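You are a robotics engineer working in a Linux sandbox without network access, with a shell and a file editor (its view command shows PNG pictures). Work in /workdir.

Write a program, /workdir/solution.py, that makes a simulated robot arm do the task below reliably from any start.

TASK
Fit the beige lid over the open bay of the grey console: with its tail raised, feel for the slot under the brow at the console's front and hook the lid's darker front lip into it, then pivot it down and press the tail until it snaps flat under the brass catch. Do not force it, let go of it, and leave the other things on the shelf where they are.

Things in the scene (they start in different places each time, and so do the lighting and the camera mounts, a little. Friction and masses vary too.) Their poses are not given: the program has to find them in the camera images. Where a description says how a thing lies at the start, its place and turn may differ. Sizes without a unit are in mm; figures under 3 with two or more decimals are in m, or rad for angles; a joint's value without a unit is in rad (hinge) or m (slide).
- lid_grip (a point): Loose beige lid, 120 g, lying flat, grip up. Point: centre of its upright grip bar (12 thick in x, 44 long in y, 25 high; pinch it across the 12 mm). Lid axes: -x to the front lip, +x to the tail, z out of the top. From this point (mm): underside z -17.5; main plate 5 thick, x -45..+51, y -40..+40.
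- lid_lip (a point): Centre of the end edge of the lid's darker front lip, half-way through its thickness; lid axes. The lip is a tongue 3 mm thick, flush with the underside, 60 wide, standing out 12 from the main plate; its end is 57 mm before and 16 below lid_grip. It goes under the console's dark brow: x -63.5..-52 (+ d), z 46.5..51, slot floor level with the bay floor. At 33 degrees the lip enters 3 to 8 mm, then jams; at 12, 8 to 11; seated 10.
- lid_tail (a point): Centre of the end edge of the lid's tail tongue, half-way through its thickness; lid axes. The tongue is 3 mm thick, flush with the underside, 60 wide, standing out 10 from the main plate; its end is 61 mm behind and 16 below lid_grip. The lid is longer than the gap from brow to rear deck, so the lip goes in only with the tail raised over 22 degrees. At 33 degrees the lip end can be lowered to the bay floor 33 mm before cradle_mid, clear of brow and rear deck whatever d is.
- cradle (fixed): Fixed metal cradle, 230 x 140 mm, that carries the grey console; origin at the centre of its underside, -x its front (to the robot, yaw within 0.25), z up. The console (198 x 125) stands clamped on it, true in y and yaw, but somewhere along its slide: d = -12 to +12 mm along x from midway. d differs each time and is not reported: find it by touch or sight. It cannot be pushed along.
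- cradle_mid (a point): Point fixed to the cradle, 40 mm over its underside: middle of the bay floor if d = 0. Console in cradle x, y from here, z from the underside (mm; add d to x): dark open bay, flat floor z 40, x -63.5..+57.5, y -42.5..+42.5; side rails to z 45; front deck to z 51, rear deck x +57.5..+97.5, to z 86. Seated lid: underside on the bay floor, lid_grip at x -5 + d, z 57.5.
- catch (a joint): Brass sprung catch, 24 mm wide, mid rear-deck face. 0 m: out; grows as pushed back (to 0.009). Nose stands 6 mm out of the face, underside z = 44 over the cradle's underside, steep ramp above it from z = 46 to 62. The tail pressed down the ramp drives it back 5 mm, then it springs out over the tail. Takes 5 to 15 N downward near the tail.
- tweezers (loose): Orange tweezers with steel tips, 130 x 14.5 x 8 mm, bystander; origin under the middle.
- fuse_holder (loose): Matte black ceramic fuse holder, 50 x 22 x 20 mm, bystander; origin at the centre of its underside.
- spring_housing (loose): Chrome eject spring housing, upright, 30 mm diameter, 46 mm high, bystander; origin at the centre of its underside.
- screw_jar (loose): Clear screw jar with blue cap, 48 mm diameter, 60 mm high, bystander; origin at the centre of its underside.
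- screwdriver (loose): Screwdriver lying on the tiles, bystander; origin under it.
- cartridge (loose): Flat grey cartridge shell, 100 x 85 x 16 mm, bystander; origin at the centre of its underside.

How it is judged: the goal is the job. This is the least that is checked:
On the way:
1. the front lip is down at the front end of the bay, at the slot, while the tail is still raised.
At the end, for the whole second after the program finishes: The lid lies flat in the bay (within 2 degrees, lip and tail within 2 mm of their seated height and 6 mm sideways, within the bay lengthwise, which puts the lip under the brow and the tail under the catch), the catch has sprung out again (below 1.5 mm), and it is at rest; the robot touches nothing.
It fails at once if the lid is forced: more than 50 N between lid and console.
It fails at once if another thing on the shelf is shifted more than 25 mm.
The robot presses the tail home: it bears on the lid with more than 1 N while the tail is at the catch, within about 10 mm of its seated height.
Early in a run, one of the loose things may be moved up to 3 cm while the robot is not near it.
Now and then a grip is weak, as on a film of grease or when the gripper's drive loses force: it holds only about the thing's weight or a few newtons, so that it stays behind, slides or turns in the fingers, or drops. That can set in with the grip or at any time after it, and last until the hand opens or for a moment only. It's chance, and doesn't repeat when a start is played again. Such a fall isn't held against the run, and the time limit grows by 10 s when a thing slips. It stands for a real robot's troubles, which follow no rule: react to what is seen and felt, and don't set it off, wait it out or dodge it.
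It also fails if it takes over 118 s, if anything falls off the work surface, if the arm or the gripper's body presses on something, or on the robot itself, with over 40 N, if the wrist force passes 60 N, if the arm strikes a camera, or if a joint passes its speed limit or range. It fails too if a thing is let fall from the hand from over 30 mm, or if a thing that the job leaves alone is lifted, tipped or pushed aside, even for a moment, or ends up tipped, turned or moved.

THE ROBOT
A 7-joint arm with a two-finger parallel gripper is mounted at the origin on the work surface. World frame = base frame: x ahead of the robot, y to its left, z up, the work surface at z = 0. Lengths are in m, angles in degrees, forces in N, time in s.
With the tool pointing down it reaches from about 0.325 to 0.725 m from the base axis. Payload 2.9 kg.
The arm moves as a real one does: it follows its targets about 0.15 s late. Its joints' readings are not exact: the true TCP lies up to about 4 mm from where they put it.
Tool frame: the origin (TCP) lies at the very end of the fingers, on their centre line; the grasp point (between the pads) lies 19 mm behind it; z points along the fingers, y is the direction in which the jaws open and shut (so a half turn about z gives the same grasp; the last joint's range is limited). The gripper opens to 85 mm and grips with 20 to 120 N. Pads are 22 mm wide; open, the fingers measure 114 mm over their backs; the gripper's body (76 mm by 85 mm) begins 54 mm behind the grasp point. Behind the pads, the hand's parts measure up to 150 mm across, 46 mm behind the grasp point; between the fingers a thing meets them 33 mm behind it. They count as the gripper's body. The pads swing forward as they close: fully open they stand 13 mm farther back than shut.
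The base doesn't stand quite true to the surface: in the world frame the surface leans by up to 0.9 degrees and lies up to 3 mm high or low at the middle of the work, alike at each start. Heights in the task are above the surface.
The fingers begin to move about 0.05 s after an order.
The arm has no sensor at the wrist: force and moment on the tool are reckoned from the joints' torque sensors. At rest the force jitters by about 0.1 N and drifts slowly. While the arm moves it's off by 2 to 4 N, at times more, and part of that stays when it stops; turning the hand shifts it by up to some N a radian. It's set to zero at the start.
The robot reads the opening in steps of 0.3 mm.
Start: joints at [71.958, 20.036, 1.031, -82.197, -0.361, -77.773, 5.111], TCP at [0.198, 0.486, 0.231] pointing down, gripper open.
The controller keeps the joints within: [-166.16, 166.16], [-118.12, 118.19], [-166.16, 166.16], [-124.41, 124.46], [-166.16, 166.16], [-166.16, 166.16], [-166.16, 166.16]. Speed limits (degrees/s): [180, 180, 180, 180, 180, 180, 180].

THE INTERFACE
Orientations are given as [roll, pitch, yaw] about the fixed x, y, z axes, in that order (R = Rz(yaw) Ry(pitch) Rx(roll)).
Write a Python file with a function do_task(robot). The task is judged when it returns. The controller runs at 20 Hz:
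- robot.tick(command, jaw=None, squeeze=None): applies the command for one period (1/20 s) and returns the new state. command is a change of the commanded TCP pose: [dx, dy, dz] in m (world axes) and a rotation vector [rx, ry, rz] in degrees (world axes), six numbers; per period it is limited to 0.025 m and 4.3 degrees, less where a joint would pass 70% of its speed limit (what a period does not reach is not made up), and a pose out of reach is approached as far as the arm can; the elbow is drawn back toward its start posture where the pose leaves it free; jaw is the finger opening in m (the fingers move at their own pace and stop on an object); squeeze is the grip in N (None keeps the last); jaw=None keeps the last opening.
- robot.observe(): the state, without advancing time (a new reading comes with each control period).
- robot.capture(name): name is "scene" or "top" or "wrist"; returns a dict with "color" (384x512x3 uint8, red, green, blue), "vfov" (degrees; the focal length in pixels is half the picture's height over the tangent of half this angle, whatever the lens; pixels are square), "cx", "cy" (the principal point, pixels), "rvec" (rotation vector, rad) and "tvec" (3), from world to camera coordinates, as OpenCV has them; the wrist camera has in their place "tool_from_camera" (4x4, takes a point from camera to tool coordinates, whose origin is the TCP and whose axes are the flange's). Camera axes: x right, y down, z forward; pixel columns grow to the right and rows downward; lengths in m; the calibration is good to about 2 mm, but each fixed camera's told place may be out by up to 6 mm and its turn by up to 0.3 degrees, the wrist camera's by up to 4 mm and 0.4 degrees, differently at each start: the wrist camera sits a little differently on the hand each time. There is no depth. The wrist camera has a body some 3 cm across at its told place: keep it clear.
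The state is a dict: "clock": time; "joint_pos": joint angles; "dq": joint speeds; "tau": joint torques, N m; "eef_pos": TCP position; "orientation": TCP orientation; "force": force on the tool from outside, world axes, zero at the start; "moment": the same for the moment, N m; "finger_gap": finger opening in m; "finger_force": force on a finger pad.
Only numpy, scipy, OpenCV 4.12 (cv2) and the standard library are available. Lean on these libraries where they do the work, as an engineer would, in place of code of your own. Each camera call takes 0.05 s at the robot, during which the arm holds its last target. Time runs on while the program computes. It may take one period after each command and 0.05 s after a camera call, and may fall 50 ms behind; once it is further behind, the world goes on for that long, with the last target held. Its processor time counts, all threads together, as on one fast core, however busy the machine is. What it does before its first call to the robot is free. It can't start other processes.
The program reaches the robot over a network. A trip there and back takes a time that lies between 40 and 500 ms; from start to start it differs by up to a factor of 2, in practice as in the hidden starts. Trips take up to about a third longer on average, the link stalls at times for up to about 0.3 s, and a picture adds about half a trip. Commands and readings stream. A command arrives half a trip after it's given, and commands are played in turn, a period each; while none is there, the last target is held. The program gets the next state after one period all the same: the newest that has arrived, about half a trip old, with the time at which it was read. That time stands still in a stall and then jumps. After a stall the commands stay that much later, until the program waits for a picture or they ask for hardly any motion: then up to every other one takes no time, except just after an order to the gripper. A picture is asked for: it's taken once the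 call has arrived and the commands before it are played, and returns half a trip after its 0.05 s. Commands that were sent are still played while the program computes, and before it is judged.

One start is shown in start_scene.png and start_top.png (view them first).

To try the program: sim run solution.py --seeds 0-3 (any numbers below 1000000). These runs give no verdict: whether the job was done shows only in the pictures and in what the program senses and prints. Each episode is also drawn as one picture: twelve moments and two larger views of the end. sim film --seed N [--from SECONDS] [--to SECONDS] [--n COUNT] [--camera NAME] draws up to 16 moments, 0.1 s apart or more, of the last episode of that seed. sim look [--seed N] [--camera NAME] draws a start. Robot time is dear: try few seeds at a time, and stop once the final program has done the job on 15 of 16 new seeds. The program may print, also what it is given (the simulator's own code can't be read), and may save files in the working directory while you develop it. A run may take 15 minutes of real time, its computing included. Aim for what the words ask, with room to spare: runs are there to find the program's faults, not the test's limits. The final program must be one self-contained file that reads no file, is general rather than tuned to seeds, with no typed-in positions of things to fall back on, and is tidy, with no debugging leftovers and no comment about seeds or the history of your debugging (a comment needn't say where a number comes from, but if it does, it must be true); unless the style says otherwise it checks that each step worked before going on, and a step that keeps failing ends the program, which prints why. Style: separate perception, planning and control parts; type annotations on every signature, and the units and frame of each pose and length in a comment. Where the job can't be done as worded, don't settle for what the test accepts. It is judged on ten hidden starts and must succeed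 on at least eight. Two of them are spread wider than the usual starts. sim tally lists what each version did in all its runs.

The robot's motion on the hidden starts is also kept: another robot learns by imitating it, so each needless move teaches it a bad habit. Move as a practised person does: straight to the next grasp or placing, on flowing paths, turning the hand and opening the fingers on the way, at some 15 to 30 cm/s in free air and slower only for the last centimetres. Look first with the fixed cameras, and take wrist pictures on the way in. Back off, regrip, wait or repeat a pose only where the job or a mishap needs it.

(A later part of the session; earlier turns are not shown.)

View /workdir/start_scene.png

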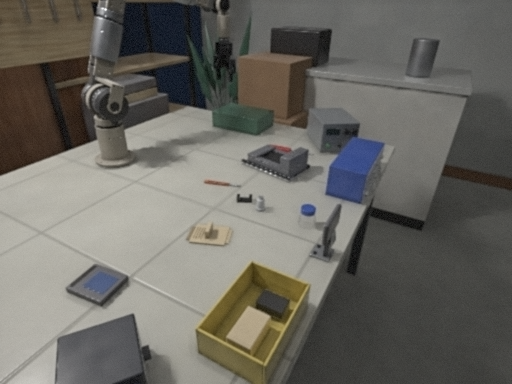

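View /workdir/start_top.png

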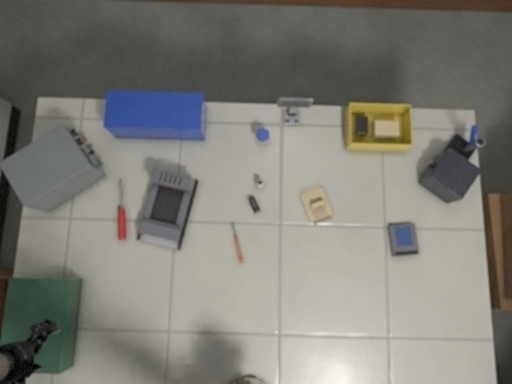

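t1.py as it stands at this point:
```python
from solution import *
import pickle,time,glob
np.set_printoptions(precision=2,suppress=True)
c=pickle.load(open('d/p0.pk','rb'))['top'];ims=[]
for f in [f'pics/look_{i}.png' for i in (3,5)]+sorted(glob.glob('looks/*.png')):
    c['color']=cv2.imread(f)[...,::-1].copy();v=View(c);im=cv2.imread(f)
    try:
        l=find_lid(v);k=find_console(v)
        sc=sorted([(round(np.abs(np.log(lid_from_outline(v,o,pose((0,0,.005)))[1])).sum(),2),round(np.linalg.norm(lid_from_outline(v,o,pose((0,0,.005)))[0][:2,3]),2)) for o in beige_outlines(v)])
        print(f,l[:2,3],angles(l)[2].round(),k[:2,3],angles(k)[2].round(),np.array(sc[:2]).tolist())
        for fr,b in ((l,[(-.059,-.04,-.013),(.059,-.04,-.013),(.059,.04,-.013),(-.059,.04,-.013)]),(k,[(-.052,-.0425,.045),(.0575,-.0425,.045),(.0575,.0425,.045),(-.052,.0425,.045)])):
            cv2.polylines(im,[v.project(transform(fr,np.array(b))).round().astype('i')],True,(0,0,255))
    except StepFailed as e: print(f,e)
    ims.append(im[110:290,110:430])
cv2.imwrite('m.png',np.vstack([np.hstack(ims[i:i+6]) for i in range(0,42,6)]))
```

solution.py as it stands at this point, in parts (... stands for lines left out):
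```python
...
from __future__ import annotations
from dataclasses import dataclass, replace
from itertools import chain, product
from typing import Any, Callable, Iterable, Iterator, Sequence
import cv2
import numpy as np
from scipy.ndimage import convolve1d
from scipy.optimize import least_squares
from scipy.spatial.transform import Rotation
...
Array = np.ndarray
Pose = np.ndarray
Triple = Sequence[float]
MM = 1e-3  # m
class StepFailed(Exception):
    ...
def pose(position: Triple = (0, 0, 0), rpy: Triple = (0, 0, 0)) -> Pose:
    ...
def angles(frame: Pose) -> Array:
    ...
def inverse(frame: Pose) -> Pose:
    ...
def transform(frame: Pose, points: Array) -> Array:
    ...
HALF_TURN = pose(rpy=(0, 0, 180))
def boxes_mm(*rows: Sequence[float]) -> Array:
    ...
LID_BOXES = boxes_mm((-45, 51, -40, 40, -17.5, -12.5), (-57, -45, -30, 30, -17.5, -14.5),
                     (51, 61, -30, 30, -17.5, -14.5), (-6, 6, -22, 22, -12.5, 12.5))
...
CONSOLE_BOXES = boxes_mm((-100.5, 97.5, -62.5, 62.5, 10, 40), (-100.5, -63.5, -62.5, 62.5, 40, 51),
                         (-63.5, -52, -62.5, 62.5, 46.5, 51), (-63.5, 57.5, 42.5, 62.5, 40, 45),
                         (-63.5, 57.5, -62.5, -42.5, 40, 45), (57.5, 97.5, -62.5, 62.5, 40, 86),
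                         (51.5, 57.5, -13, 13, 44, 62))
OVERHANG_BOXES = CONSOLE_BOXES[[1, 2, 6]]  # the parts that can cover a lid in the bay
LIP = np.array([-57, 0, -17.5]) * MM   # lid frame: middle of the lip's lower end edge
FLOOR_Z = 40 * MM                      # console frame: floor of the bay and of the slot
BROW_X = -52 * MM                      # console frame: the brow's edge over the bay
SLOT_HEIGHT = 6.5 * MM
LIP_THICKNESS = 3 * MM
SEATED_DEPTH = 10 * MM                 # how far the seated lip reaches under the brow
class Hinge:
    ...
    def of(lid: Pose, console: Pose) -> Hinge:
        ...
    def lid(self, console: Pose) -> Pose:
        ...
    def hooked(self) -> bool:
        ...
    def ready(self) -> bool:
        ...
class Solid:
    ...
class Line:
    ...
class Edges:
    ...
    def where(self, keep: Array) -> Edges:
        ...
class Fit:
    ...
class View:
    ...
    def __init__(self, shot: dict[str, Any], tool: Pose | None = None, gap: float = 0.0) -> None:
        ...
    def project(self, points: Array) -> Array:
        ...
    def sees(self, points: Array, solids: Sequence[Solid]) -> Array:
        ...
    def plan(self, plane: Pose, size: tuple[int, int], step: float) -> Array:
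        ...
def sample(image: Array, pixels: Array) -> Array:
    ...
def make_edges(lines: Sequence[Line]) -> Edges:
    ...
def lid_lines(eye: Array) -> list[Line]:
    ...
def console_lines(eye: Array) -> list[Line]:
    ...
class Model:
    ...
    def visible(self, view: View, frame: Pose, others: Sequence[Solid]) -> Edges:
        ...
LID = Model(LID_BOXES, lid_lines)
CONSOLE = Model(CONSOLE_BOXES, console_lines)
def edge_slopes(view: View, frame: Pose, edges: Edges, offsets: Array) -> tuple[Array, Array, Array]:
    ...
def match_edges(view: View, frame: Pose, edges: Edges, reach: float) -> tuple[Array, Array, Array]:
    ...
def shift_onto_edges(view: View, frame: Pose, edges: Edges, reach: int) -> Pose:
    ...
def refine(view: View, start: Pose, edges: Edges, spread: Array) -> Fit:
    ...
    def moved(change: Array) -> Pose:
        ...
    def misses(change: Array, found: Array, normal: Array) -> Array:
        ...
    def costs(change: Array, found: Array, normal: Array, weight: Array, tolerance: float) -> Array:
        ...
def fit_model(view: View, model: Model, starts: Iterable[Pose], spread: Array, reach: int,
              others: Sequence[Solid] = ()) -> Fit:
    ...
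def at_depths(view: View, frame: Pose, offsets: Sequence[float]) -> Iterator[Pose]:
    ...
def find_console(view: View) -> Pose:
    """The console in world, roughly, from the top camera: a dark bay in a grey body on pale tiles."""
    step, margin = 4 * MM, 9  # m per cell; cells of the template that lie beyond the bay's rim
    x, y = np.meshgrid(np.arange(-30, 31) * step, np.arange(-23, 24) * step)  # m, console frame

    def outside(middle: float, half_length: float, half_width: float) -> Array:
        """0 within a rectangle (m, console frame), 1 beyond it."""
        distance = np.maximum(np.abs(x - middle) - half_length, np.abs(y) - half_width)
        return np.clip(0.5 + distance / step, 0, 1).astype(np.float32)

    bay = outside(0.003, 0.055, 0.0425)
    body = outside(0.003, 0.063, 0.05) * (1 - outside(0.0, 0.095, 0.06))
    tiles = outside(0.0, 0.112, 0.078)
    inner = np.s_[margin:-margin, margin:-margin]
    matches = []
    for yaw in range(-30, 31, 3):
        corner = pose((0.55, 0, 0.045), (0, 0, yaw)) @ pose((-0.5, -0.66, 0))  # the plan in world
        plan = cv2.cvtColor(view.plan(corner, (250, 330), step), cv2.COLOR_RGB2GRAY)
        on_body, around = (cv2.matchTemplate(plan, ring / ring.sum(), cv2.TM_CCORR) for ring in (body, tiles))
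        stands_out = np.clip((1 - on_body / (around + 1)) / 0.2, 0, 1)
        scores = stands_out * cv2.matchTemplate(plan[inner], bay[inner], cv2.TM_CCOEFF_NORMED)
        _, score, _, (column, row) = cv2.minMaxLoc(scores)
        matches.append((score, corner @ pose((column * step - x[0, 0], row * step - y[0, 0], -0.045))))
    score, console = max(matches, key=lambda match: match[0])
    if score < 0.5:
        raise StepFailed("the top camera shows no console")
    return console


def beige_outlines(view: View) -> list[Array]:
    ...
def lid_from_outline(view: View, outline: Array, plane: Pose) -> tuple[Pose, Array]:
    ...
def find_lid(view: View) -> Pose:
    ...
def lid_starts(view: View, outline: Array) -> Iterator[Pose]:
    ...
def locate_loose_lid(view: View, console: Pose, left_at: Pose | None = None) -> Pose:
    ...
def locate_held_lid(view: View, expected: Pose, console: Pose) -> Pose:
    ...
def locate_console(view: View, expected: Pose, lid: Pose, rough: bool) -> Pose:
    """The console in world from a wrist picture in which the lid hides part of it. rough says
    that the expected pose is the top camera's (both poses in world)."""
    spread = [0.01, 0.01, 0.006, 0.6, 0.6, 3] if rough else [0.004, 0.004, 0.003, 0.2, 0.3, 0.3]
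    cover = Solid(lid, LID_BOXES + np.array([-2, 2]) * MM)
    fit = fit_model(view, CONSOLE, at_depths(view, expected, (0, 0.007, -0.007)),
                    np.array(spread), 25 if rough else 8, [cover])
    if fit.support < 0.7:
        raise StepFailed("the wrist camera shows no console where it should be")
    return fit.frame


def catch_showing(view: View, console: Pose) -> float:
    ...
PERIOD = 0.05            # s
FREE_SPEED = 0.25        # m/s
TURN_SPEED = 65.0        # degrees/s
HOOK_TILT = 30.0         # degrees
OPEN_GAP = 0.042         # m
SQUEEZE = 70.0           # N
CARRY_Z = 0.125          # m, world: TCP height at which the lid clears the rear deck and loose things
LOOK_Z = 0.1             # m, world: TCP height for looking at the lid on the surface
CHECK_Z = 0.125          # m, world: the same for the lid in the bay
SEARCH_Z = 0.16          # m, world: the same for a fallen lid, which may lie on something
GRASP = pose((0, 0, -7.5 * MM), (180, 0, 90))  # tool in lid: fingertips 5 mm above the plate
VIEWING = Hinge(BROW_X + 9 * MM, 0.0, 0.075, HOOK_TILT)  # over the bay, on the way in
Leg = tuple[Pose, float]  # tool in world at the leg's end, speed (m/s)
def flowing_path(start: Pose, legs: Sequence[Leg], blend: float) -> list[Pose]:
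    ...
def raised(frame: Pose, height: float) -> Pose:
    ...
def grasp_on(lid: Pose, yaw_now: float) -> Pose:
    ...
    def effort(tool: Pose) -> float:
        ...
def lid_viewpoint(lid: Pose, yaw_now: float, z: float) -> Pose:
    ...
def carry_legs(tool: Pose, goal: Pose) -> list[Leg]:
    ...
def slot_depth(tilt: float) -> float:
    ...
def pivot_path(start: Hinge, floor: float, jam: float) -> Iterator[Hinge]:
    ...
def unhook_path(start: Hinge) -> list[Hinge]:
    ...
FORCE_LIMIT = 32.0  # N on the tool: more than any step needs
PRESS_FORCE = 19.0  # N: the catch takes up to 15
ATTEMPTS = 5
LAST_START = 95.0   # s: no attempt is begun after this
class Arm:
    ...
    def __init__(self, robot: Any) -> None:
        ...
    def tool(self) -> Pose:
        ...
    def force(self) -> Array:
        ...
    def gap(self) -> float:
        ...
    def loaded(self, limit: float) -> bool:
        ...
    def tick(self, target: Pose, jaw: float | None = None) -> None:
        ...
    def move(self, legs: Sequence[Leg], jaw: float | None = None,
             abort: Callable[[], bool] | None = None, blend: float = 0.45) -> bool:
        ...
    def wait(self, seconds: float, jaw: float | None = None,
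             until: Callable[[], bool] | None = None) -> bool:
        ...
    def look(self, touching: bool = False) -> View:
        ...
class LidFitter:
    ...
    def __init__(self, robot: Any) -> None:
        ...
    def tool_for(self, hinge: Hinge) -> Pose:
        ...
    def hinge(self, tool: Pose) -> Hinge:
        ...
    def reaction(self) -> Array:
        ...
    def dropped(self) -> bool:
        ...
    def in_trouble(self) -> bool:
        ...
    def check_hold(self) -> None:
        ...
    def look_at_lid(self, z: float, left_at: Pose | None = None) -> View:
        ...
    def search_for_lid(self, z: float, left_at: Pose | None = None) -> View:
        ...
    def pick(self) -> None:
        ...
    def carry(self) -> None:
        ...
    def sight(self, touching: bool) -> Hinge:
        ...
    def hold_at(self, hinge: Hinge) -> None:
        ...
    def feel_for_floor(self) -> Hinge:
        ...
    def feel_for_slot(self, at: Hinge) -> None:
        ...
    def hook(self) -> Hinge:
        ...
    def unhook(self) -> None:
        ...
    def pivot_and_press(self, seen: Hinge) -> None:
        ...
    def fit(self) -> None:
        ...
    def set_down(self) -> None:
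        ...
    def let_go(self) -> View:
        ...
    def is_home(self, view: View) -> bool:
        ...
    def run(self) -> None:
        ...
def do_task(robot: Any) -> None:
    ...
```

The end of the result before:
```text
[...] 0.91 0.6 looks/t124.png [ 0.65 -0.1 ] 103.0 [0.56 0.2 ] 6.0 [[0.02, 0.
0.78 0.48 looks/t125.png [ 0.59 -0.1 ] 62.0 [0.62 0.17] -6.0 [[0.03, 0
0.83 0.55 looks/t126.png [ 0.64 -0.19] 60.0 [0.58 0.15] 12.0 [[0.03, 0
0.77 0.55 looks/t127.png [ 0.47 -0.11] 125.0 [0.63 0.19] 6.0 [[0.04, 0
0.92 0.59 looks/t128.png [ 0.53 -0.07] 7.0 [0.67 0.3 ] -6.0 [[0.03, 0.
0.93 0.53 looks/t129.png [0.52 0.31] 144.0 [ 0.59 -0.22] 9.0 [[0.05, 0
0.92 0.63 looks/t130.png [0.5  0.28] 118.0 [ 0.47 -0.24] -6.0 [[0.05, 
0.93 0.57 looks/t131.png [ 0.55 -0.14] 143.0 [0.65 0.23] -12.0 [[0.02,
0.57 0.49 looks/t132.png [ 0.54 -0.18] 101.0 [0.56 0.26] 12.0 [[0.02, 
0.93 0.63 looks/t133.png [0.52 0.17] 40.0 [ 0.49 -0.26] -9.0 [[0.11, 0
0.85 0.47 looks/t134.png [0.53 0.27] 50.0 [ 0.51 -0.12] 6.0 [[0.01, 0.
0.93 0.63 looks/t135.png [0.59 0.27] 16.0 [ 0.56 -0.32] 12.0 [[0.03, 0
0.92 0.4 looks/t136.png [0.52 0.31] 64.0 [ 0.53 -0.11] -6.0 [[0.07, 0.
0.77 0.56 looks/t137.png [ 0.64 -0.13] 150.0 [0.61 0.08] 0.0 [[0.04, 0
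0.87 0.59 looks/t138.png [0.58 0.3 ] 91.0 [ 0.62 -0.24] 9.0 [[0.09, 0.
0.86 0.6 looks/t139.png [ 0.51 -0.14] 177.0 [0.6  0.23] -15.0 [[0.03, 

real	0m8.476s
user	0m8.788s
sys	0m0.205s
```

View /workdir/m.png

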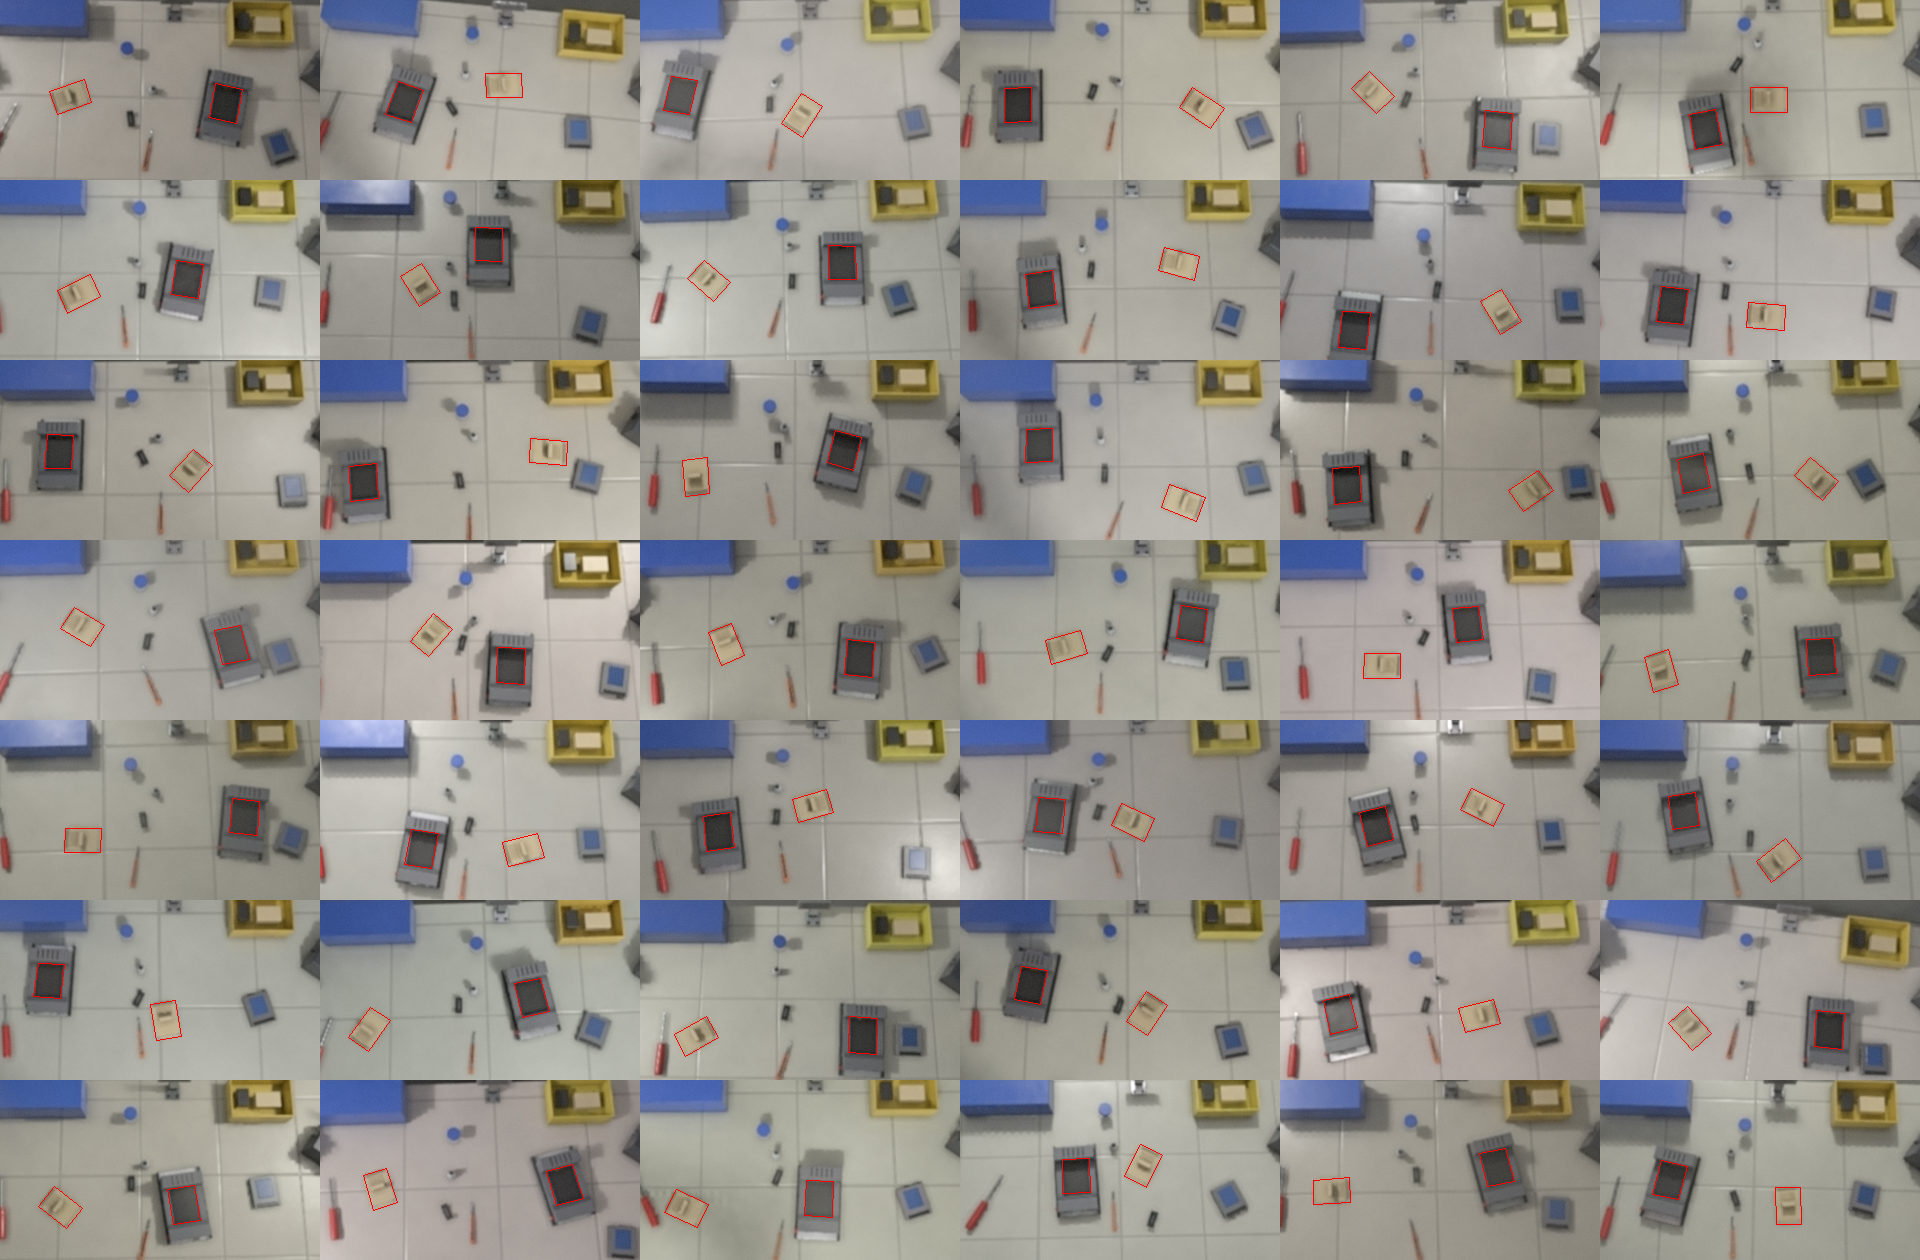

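```bash
cd /workdir; python3 - <<'E'
s=open('solution.py').read()
def R(a,b):
    global s
    assert a in s,a
    s=s.replace(a,b)
R('''        scores = stands_out * cv2.matchTemplate(plan[inner], bay[inner], cv2.TM_CCOEFF_NORMED)
''','''        scores = stands_out * (0.6 * cv2.matchTemplate(plan[inner], bay[inner], cv2.TM_CCOEFF_NORMED)
                               + 0.4 * cv2.matchTemplate(plan, outline, cv2.TM_CCOEFF_NORMED))
''')
R("    tiles = outside(0.0, 0.112, 0.078)\n","    outline = outside(0.0, 0.107, 0.068)\n    tiles = outside(0.0, 0.112, 0.078)\n")
R("score < 0.5:","score < 0.45:")
R('''    fit = fit_model(view, CONSOLE, at_depths(view, expected, (0, 0.007, -0.007)),
                    np.array(spread), 25 if rough else 8, [cover])''','''    starts = (start for yaw in ((0, 3, -3) if rough else (0,))
              for start in at_depths(view, expected @ pose(rpy=(0, 0, yaw)), (0, 0.007, -0.007)))
    fit = fit_model(view, CONSOLE, starts, np.array(spread), 34 if rough else 8, [cover])''')
open('solution.py','w').write(s)
s=s.replace("    if score < 0.45:","    print(round(score,2),round(max([m[0] for m in matches if np.linalg.norm((m[1]-console)[:2,3])>.05]+[0]),2),end=' ')\n    if score < 0.45:")
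open('soltmp.py','w').write(s)
E
sed 's/from solution/from soltmp/' t1.py > t1b.py; python3 t1b.py | sed 's/\[\[.*//' | awk '{printf "%s | ", $0} NR%2==0{print ""}'
cat solution.py rec.txt > dev.py; sim run dev.py --seeds 2,105,115,132
```

```text
0.83 0 pics/look_3.png [0.62 0.24] 107.0 [ 0.57 -0.25] -15.0  | 0.84 0 pics/look_5.png [ 0.65 -0.14] 87.0 [0.59 0.18] -21.0  | 
0.77 0 looks/t100.png [ 0.55 -0.06] 144.0 [0.62 0.32] -12.0  | 0.8 0 looks/t101.png [ 0.56 -0.32] 52.0 [0.59 0.26] 0.0  | 
0.66 0 looks/t102.png [0.64 0.16] 43.0 [ 0.49 -0.23] -9.0  | 0.78 0 looks/t103.png [ 0.6  -0.08] 87.0 [0.51 0.12] 9.0  | 
0.8 0 looks/t104.png [0.57 0.21] 114.0 [ 0.59 -0.14] -12.0  | 0.7 0 looks/t105.png [0.59 0.14] 31.0 [ 0.71 -0.09] -3.0  | 
0.82 0 looks/t106.png [0.61 0.24] 47.0 [ 0.64 -0.19] -3.0  | 0.82 0 looks/t107.png [ 0.65 -0.25] 72.0 [0.57 0.2 ] 6.0  | 
0.77 0.54 looks/t108.png [ 0.49 -0.24] 28.0 [0.45 0.21] -9.0  | 0.82 0 looks/t109.png [ 0.48 -0.07] 83.0 [0.52 0.22] -9.0  | 
0.74 0 looks/t110.png [ 0.56 -0.15] 135.0 [0.63 0.26] 0.0  | 0.77 0 looks/t111.png [ 0.62 -0.28] 82.0 [0.54 0.31] 6.0  | 
0.73 0 looks/t112.png [0.56 0.28] 5.0 [ 0.61 -0.19] -15.0  | 0.83 0 looks/t113.png [ 0.45 -0.25] 66.0 [0.65 0.2 ] 3.0  | 
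0.67 0.51 looks/t114.png [ 0.49 -0.34] 121.0 [0.53 0.24] 3.0  | 0.72 0.52 looks/t115.png [ 0.53 -0.23] 45.0 [0.56 0.16] 9.0  | 
0.71 0 looks/t116.png [0.66 0.2 ] 56.0 [ 0.57 -0.27] 12.0  | 0.76 0.58 looks/t117.png [0.62 0.1 ] 138.0 [ 0.51 -0.14] -6.0  | 
0.8 0 looks/t118.png [0.6  0.18] 21.0 [ 0.52 -0.23] -9.0  | 0.74 0 looks/t119.png [0.58 0.12] 104.0 [ 0.64 -0.28] -15.0  | 
0.84 0 looks/t120.png [0.52 0.13] 88.0 [ 0.64 -0.14] 3.0  | 0.82 0 looks/t121.png [0.51 0.27] 15.0 [ 0.53 -0.24] 0.0  | 
0.79 0.47 looks/t122.png [0.55 0.2 ] 87.0 [ 0.59 -0.32] -9.0  | 0.74 0 looks/t123.png [ 0.5  -0.19] 102.0 [0.51 0.13] -9.0  | 
0.8 0 looks/t124.png [ 0.65 -0.1 ] 103.0 [0.56 0.2 ] 6.0  | 0.68 0 looks/t125.png [ 0.59 -0.1 ] 62.0 [0.62 0.16] -9.0  | 
0.77 0.54 looks/t126.png [ 0.64 -0.19] 60.0 [0.58 0.15] 12.0  | 0.74 0.55 looks/t127.png [ 0.47 -0.11] 125.0 [0.63 0.18] 9.0  | 
0.81 0 looks/t128.png [ 0.53 -0.07] 7.0 [0.67 0.29] -3.0  | 0.79 0 looks/t129.png [0.52 0.31] 144.0 [ 0.6  -0.21] 9.0  | 
0.83 0 looks/t130.png [0.5  0.28] 118.0 [ 0.47 -0.24] -6.0  | 0.82 0 looks/t131.png [ 0.55 -0.14] 143.0 [0.65 0.23] -12.0  | 
0.51 0.47 looks/t132.png [ 0.54 -0.18] 101.0 [0.56 0.26] 12.0  | 0.85 0 looks/t133.png [0.52 0.17] 40.0 [ 0.48 -0.26] -9.0  | 
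0.73 0 looks/t134.png [0.53 0.27] 50.0 [ 0.51 -0.12] 6.0  | 0.83 0 looks/t135.png [0.59 0.27] 16.0 [ 0.56 -0.32] 12.0  | 
0.84 0 looks/t136.png [0.52 0.31] 64.0 [ 0.53 -0.11] -6.0  | 0.76 0 looks/t137.png [ 0.64 -0.13] 150.0 [0.61 0.08] 3.0  | 
0.78 0 looks/t138.png [0.58 0.3 ] 91.0 [ 0.62 -0.24] 9.0  | 0.79 0.54 looks/t139.png [ 0.51 -0.14] 177.0 [0.6  0.23] -15.0  | 
seed 2: ran (23.25 s, 0.27 s of it while the program computed)
  peaks (forces smoothed over 0.04 s; joint_speed as a share of its limit): {'wrist_N': 23.44, 'joint_speed': 0.49}
  printed:
    10.7 seen [ -35.0  11.2  80.5 t 29.2 r 0.4 y 0.5] cmd [ -33.6  11.6  81.5 t 29.2 r 0.5 y 0.4] grip [ 0.  -0.4 -8.8] [179.9   1.   90.1] con [ 582.5 -283.4   -5. ] [  0.5  -0.6 -12.2] F [0. 0. 0.]
    15.9 seen [ -58.1  -1.4  38.8 t 31.1 r 0.1 y 0.1] cmd [ -58.8  -0.1  38.9 t 30.7 r 0.4 y-0.0] grip [ 0.  -0.4 -9. ] [179.8   1.5  90.1] con [ 582.6 -281.7   -2.2] [  0.5   0.1 -12.1] F [ 5.1 -0.2  3.2]
    19.1 felt [ -63.7   0.6  40.4 t -0.5 r-0.0 y 0.2] cmd [ -64.5  -0.1  37.4 t -1.8 r 0.0 y 0.0] [-3.6  2.7 19.9]
    21.6 end  [ -62.6  -0.5  42.5 t -0.6 r-0.5 y-0.1] catch 1.00 True
    the lid is flat in the bay and the catch is out
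    /workdir/d/r_06504.pk
seed 105: ran (30.7 s, 0.35 s of it while the program computed)
  peaks (forces smoothed over 0.04 s; joint_speed as a share of its limit): {'wrist_N': 19.48, 'joint_speed': 0.31}
  printed:
    9.4 seen [ -26.7  16.4  77.9 t 28.9 r-1.9 y 0.8] cmd [ -26.5  16.8  78.0 t 28.8 r-1.8 y 0.7] grip [-0.1 -4.7 -8.8] [-179.9   -0.9   89.5] con [690.7 -79.9  -1.6] [ 0.5 -1.2  0.2] F [0. 0. 0.]
    15.4 seen [ -57.7  -5.9  38.7 t 32.0 r 0.6 y 0.1] cmd [ -58.4  -2.2  38.5 t 31.5 r 0.8 y 0.1] grip [-0.1 -4.5 -8.6] [-179.8   -0.1   89.3] con [689.1 -76.    2.1] [0.4 0.2 0.3] F [ 5.  -1.2  1.8]
    the lip is not squarely in the slot: hooking again
    17.8 seen [ -44.0  -0.1  78.8 t 29.2 r-1.2 y 0.0] cmd [ -43.7   1.0  78.5 t 29.1 r-0.9 y-0.1] grip [-0.1 -4.7 -8.9] [-179.8   -1.    89.4] con [691.  -76.9  -0.5] [ 0.5 -0.8  0.3] F [0. 0. 0.]
    23.3 seen [ -57.8  -0.2  39.2 t 31.2 r 0.9 y 0.1] cmd [ -58.4   0.1  39.3 t 30.8 r 1.0 y 0.0] grip [-0.1 -4.6 -8.6] [-179.7   -0.1   89.4] con [689.6 -76.1   1.9] [ 0.4 -0.1  0.3] F [4.9 0.4 1.4]
    26.8 felt [ -63.7   0.4  41.8 t -1.3 r-0.0 y 0.2] cmd [ -64.3  -0.2  37.3 t -1.7 r-0.0 y 0.0] [-0.9  1.7 19.1]
    29.1 end  [ -64.3   0.5  42.7 t -0.2 r-0.5 y-0.3] catch 1.00 True
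    the lid is flat in the bay and the catch is out
    /workdir/d/r_00091.pk
seed 115: ran (27.2 s, 0.26 s of it while the program computed)
  peaks (forces smoothed over 0.04 s; joint_speed as a share of its limit): {'wrist_N': 24.27, 'joint_speed': 0.57}
  printed:
    the fingers have no hold on the bar
    6.8 felt [-117.2 -416.0  -6.8 t -0.5 r 0.1 y36.6] cmd [-115.6 -412.8  -7.8 t -0.0 r 0.0 y36.4] [-2.9  0.  33.5]
    9.4 end  [-107.4 -411.4  -5.9 t -0.0 r 0.0 y37.3] catch 0.10 False
    15.3 seen [ -44.0   8.7  78.3 t 29.2 r-0.9 y 0.2] cmd [ -42.9   9.8  78.4 t 29.4 r-0.9 y 0.0] grip [-0.  -1.6 -5.4] [179.8   0.9 -90. ] con [534.3 138.9  -4.8] [ 0.  -0.8  8.9] F [0. 0. 0.]
    20.1 seen [ -59.0  -0.6  42.6 t 30.1 r-0.1 y-0.4] cmd [ -59.6  -0.4  42.5 t 29.8 r-0.5 y 0.1] grip [-0.  -1.2 -6.3] [179.7   1.1 -90. ] con [535.  139.7  -4.5] [ 0.2 -1.1  9. ] F [ 7.4 -1.  -1.7]
    23.4 felt [ -65.4   0.1  43.5 t -1.5 r-0.2 y-0.2] cmd [ -65.2   1.4  40.8 t -1.8 r 0.0 y 0.0] [-1.8 -2.2 19.1]
    25.7 end  [ -60.6  -0.4  44.2 t -1.1 r-0.2 y-0.5] catch 1.00 True
    the lid is flat in the bay and the catch is out
    /workdir/d/r_73958.pk
seed 132: ran (24.06 s, 0.2 s of it while the program computed)
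  peaks (forces smoothed over 0.04 s; joint_speed as a share of its limit): {'wrist_N': 20.97, 'joint_speed': 0.64}
  printed:
    11.5 seen [ -35.5  -3.0  73.2 t 29.3 r-1.9 y 1.2] cmd [ -34.7  -2.0  74.2 t 29.5 r-1.9 y 1.0] grip [-0.  -0.3 -8.3] [179.7   2.  -90.3] con [570.2 254.7   1.7] [-0.2 -0.8 11.2] F [0. 0. 0.]
    16.6 seen [ -58.6   1.7  41.1 t 30.1 r-0.1 y 0.1] cmd [ -59.4   2.1  41.5 t 29.9 r-0.4 y 0.4] grip [-0.1 -0.  -9.4] [179.6   1.9 -90.2] con [571.4 253.4   3.3] [ 0.2 -1.  10.9] F [3.1 2.8 8.1]
    19.9 felt [ -64.0  -1.1  42.9 t -1.3 r-0.3 y 0.2] cmd [ -64.8  -0.3  39.3 t -1.7 r 0.0 y-0.0] [-4.  -0.1 19.1]
    22.4 end  [ -62.4  -1.1  42.2 t -0.8 r-0.6 y 0.0] catch 0.95 True
    the lid is flat in the bay and the catch is out
    /workdir/d/r_14051.pk
seed 2 drawn, picture: /workdir/pics/film_13_2.png
seed 105 drawn, picture: /workdir/pics/film_13_105.png
seed 115 drawn, picture: /workdir/pics/film_13_115.png
seed 132 drawn, picture: /workdir/pics/film_13_132.png
4 run
```

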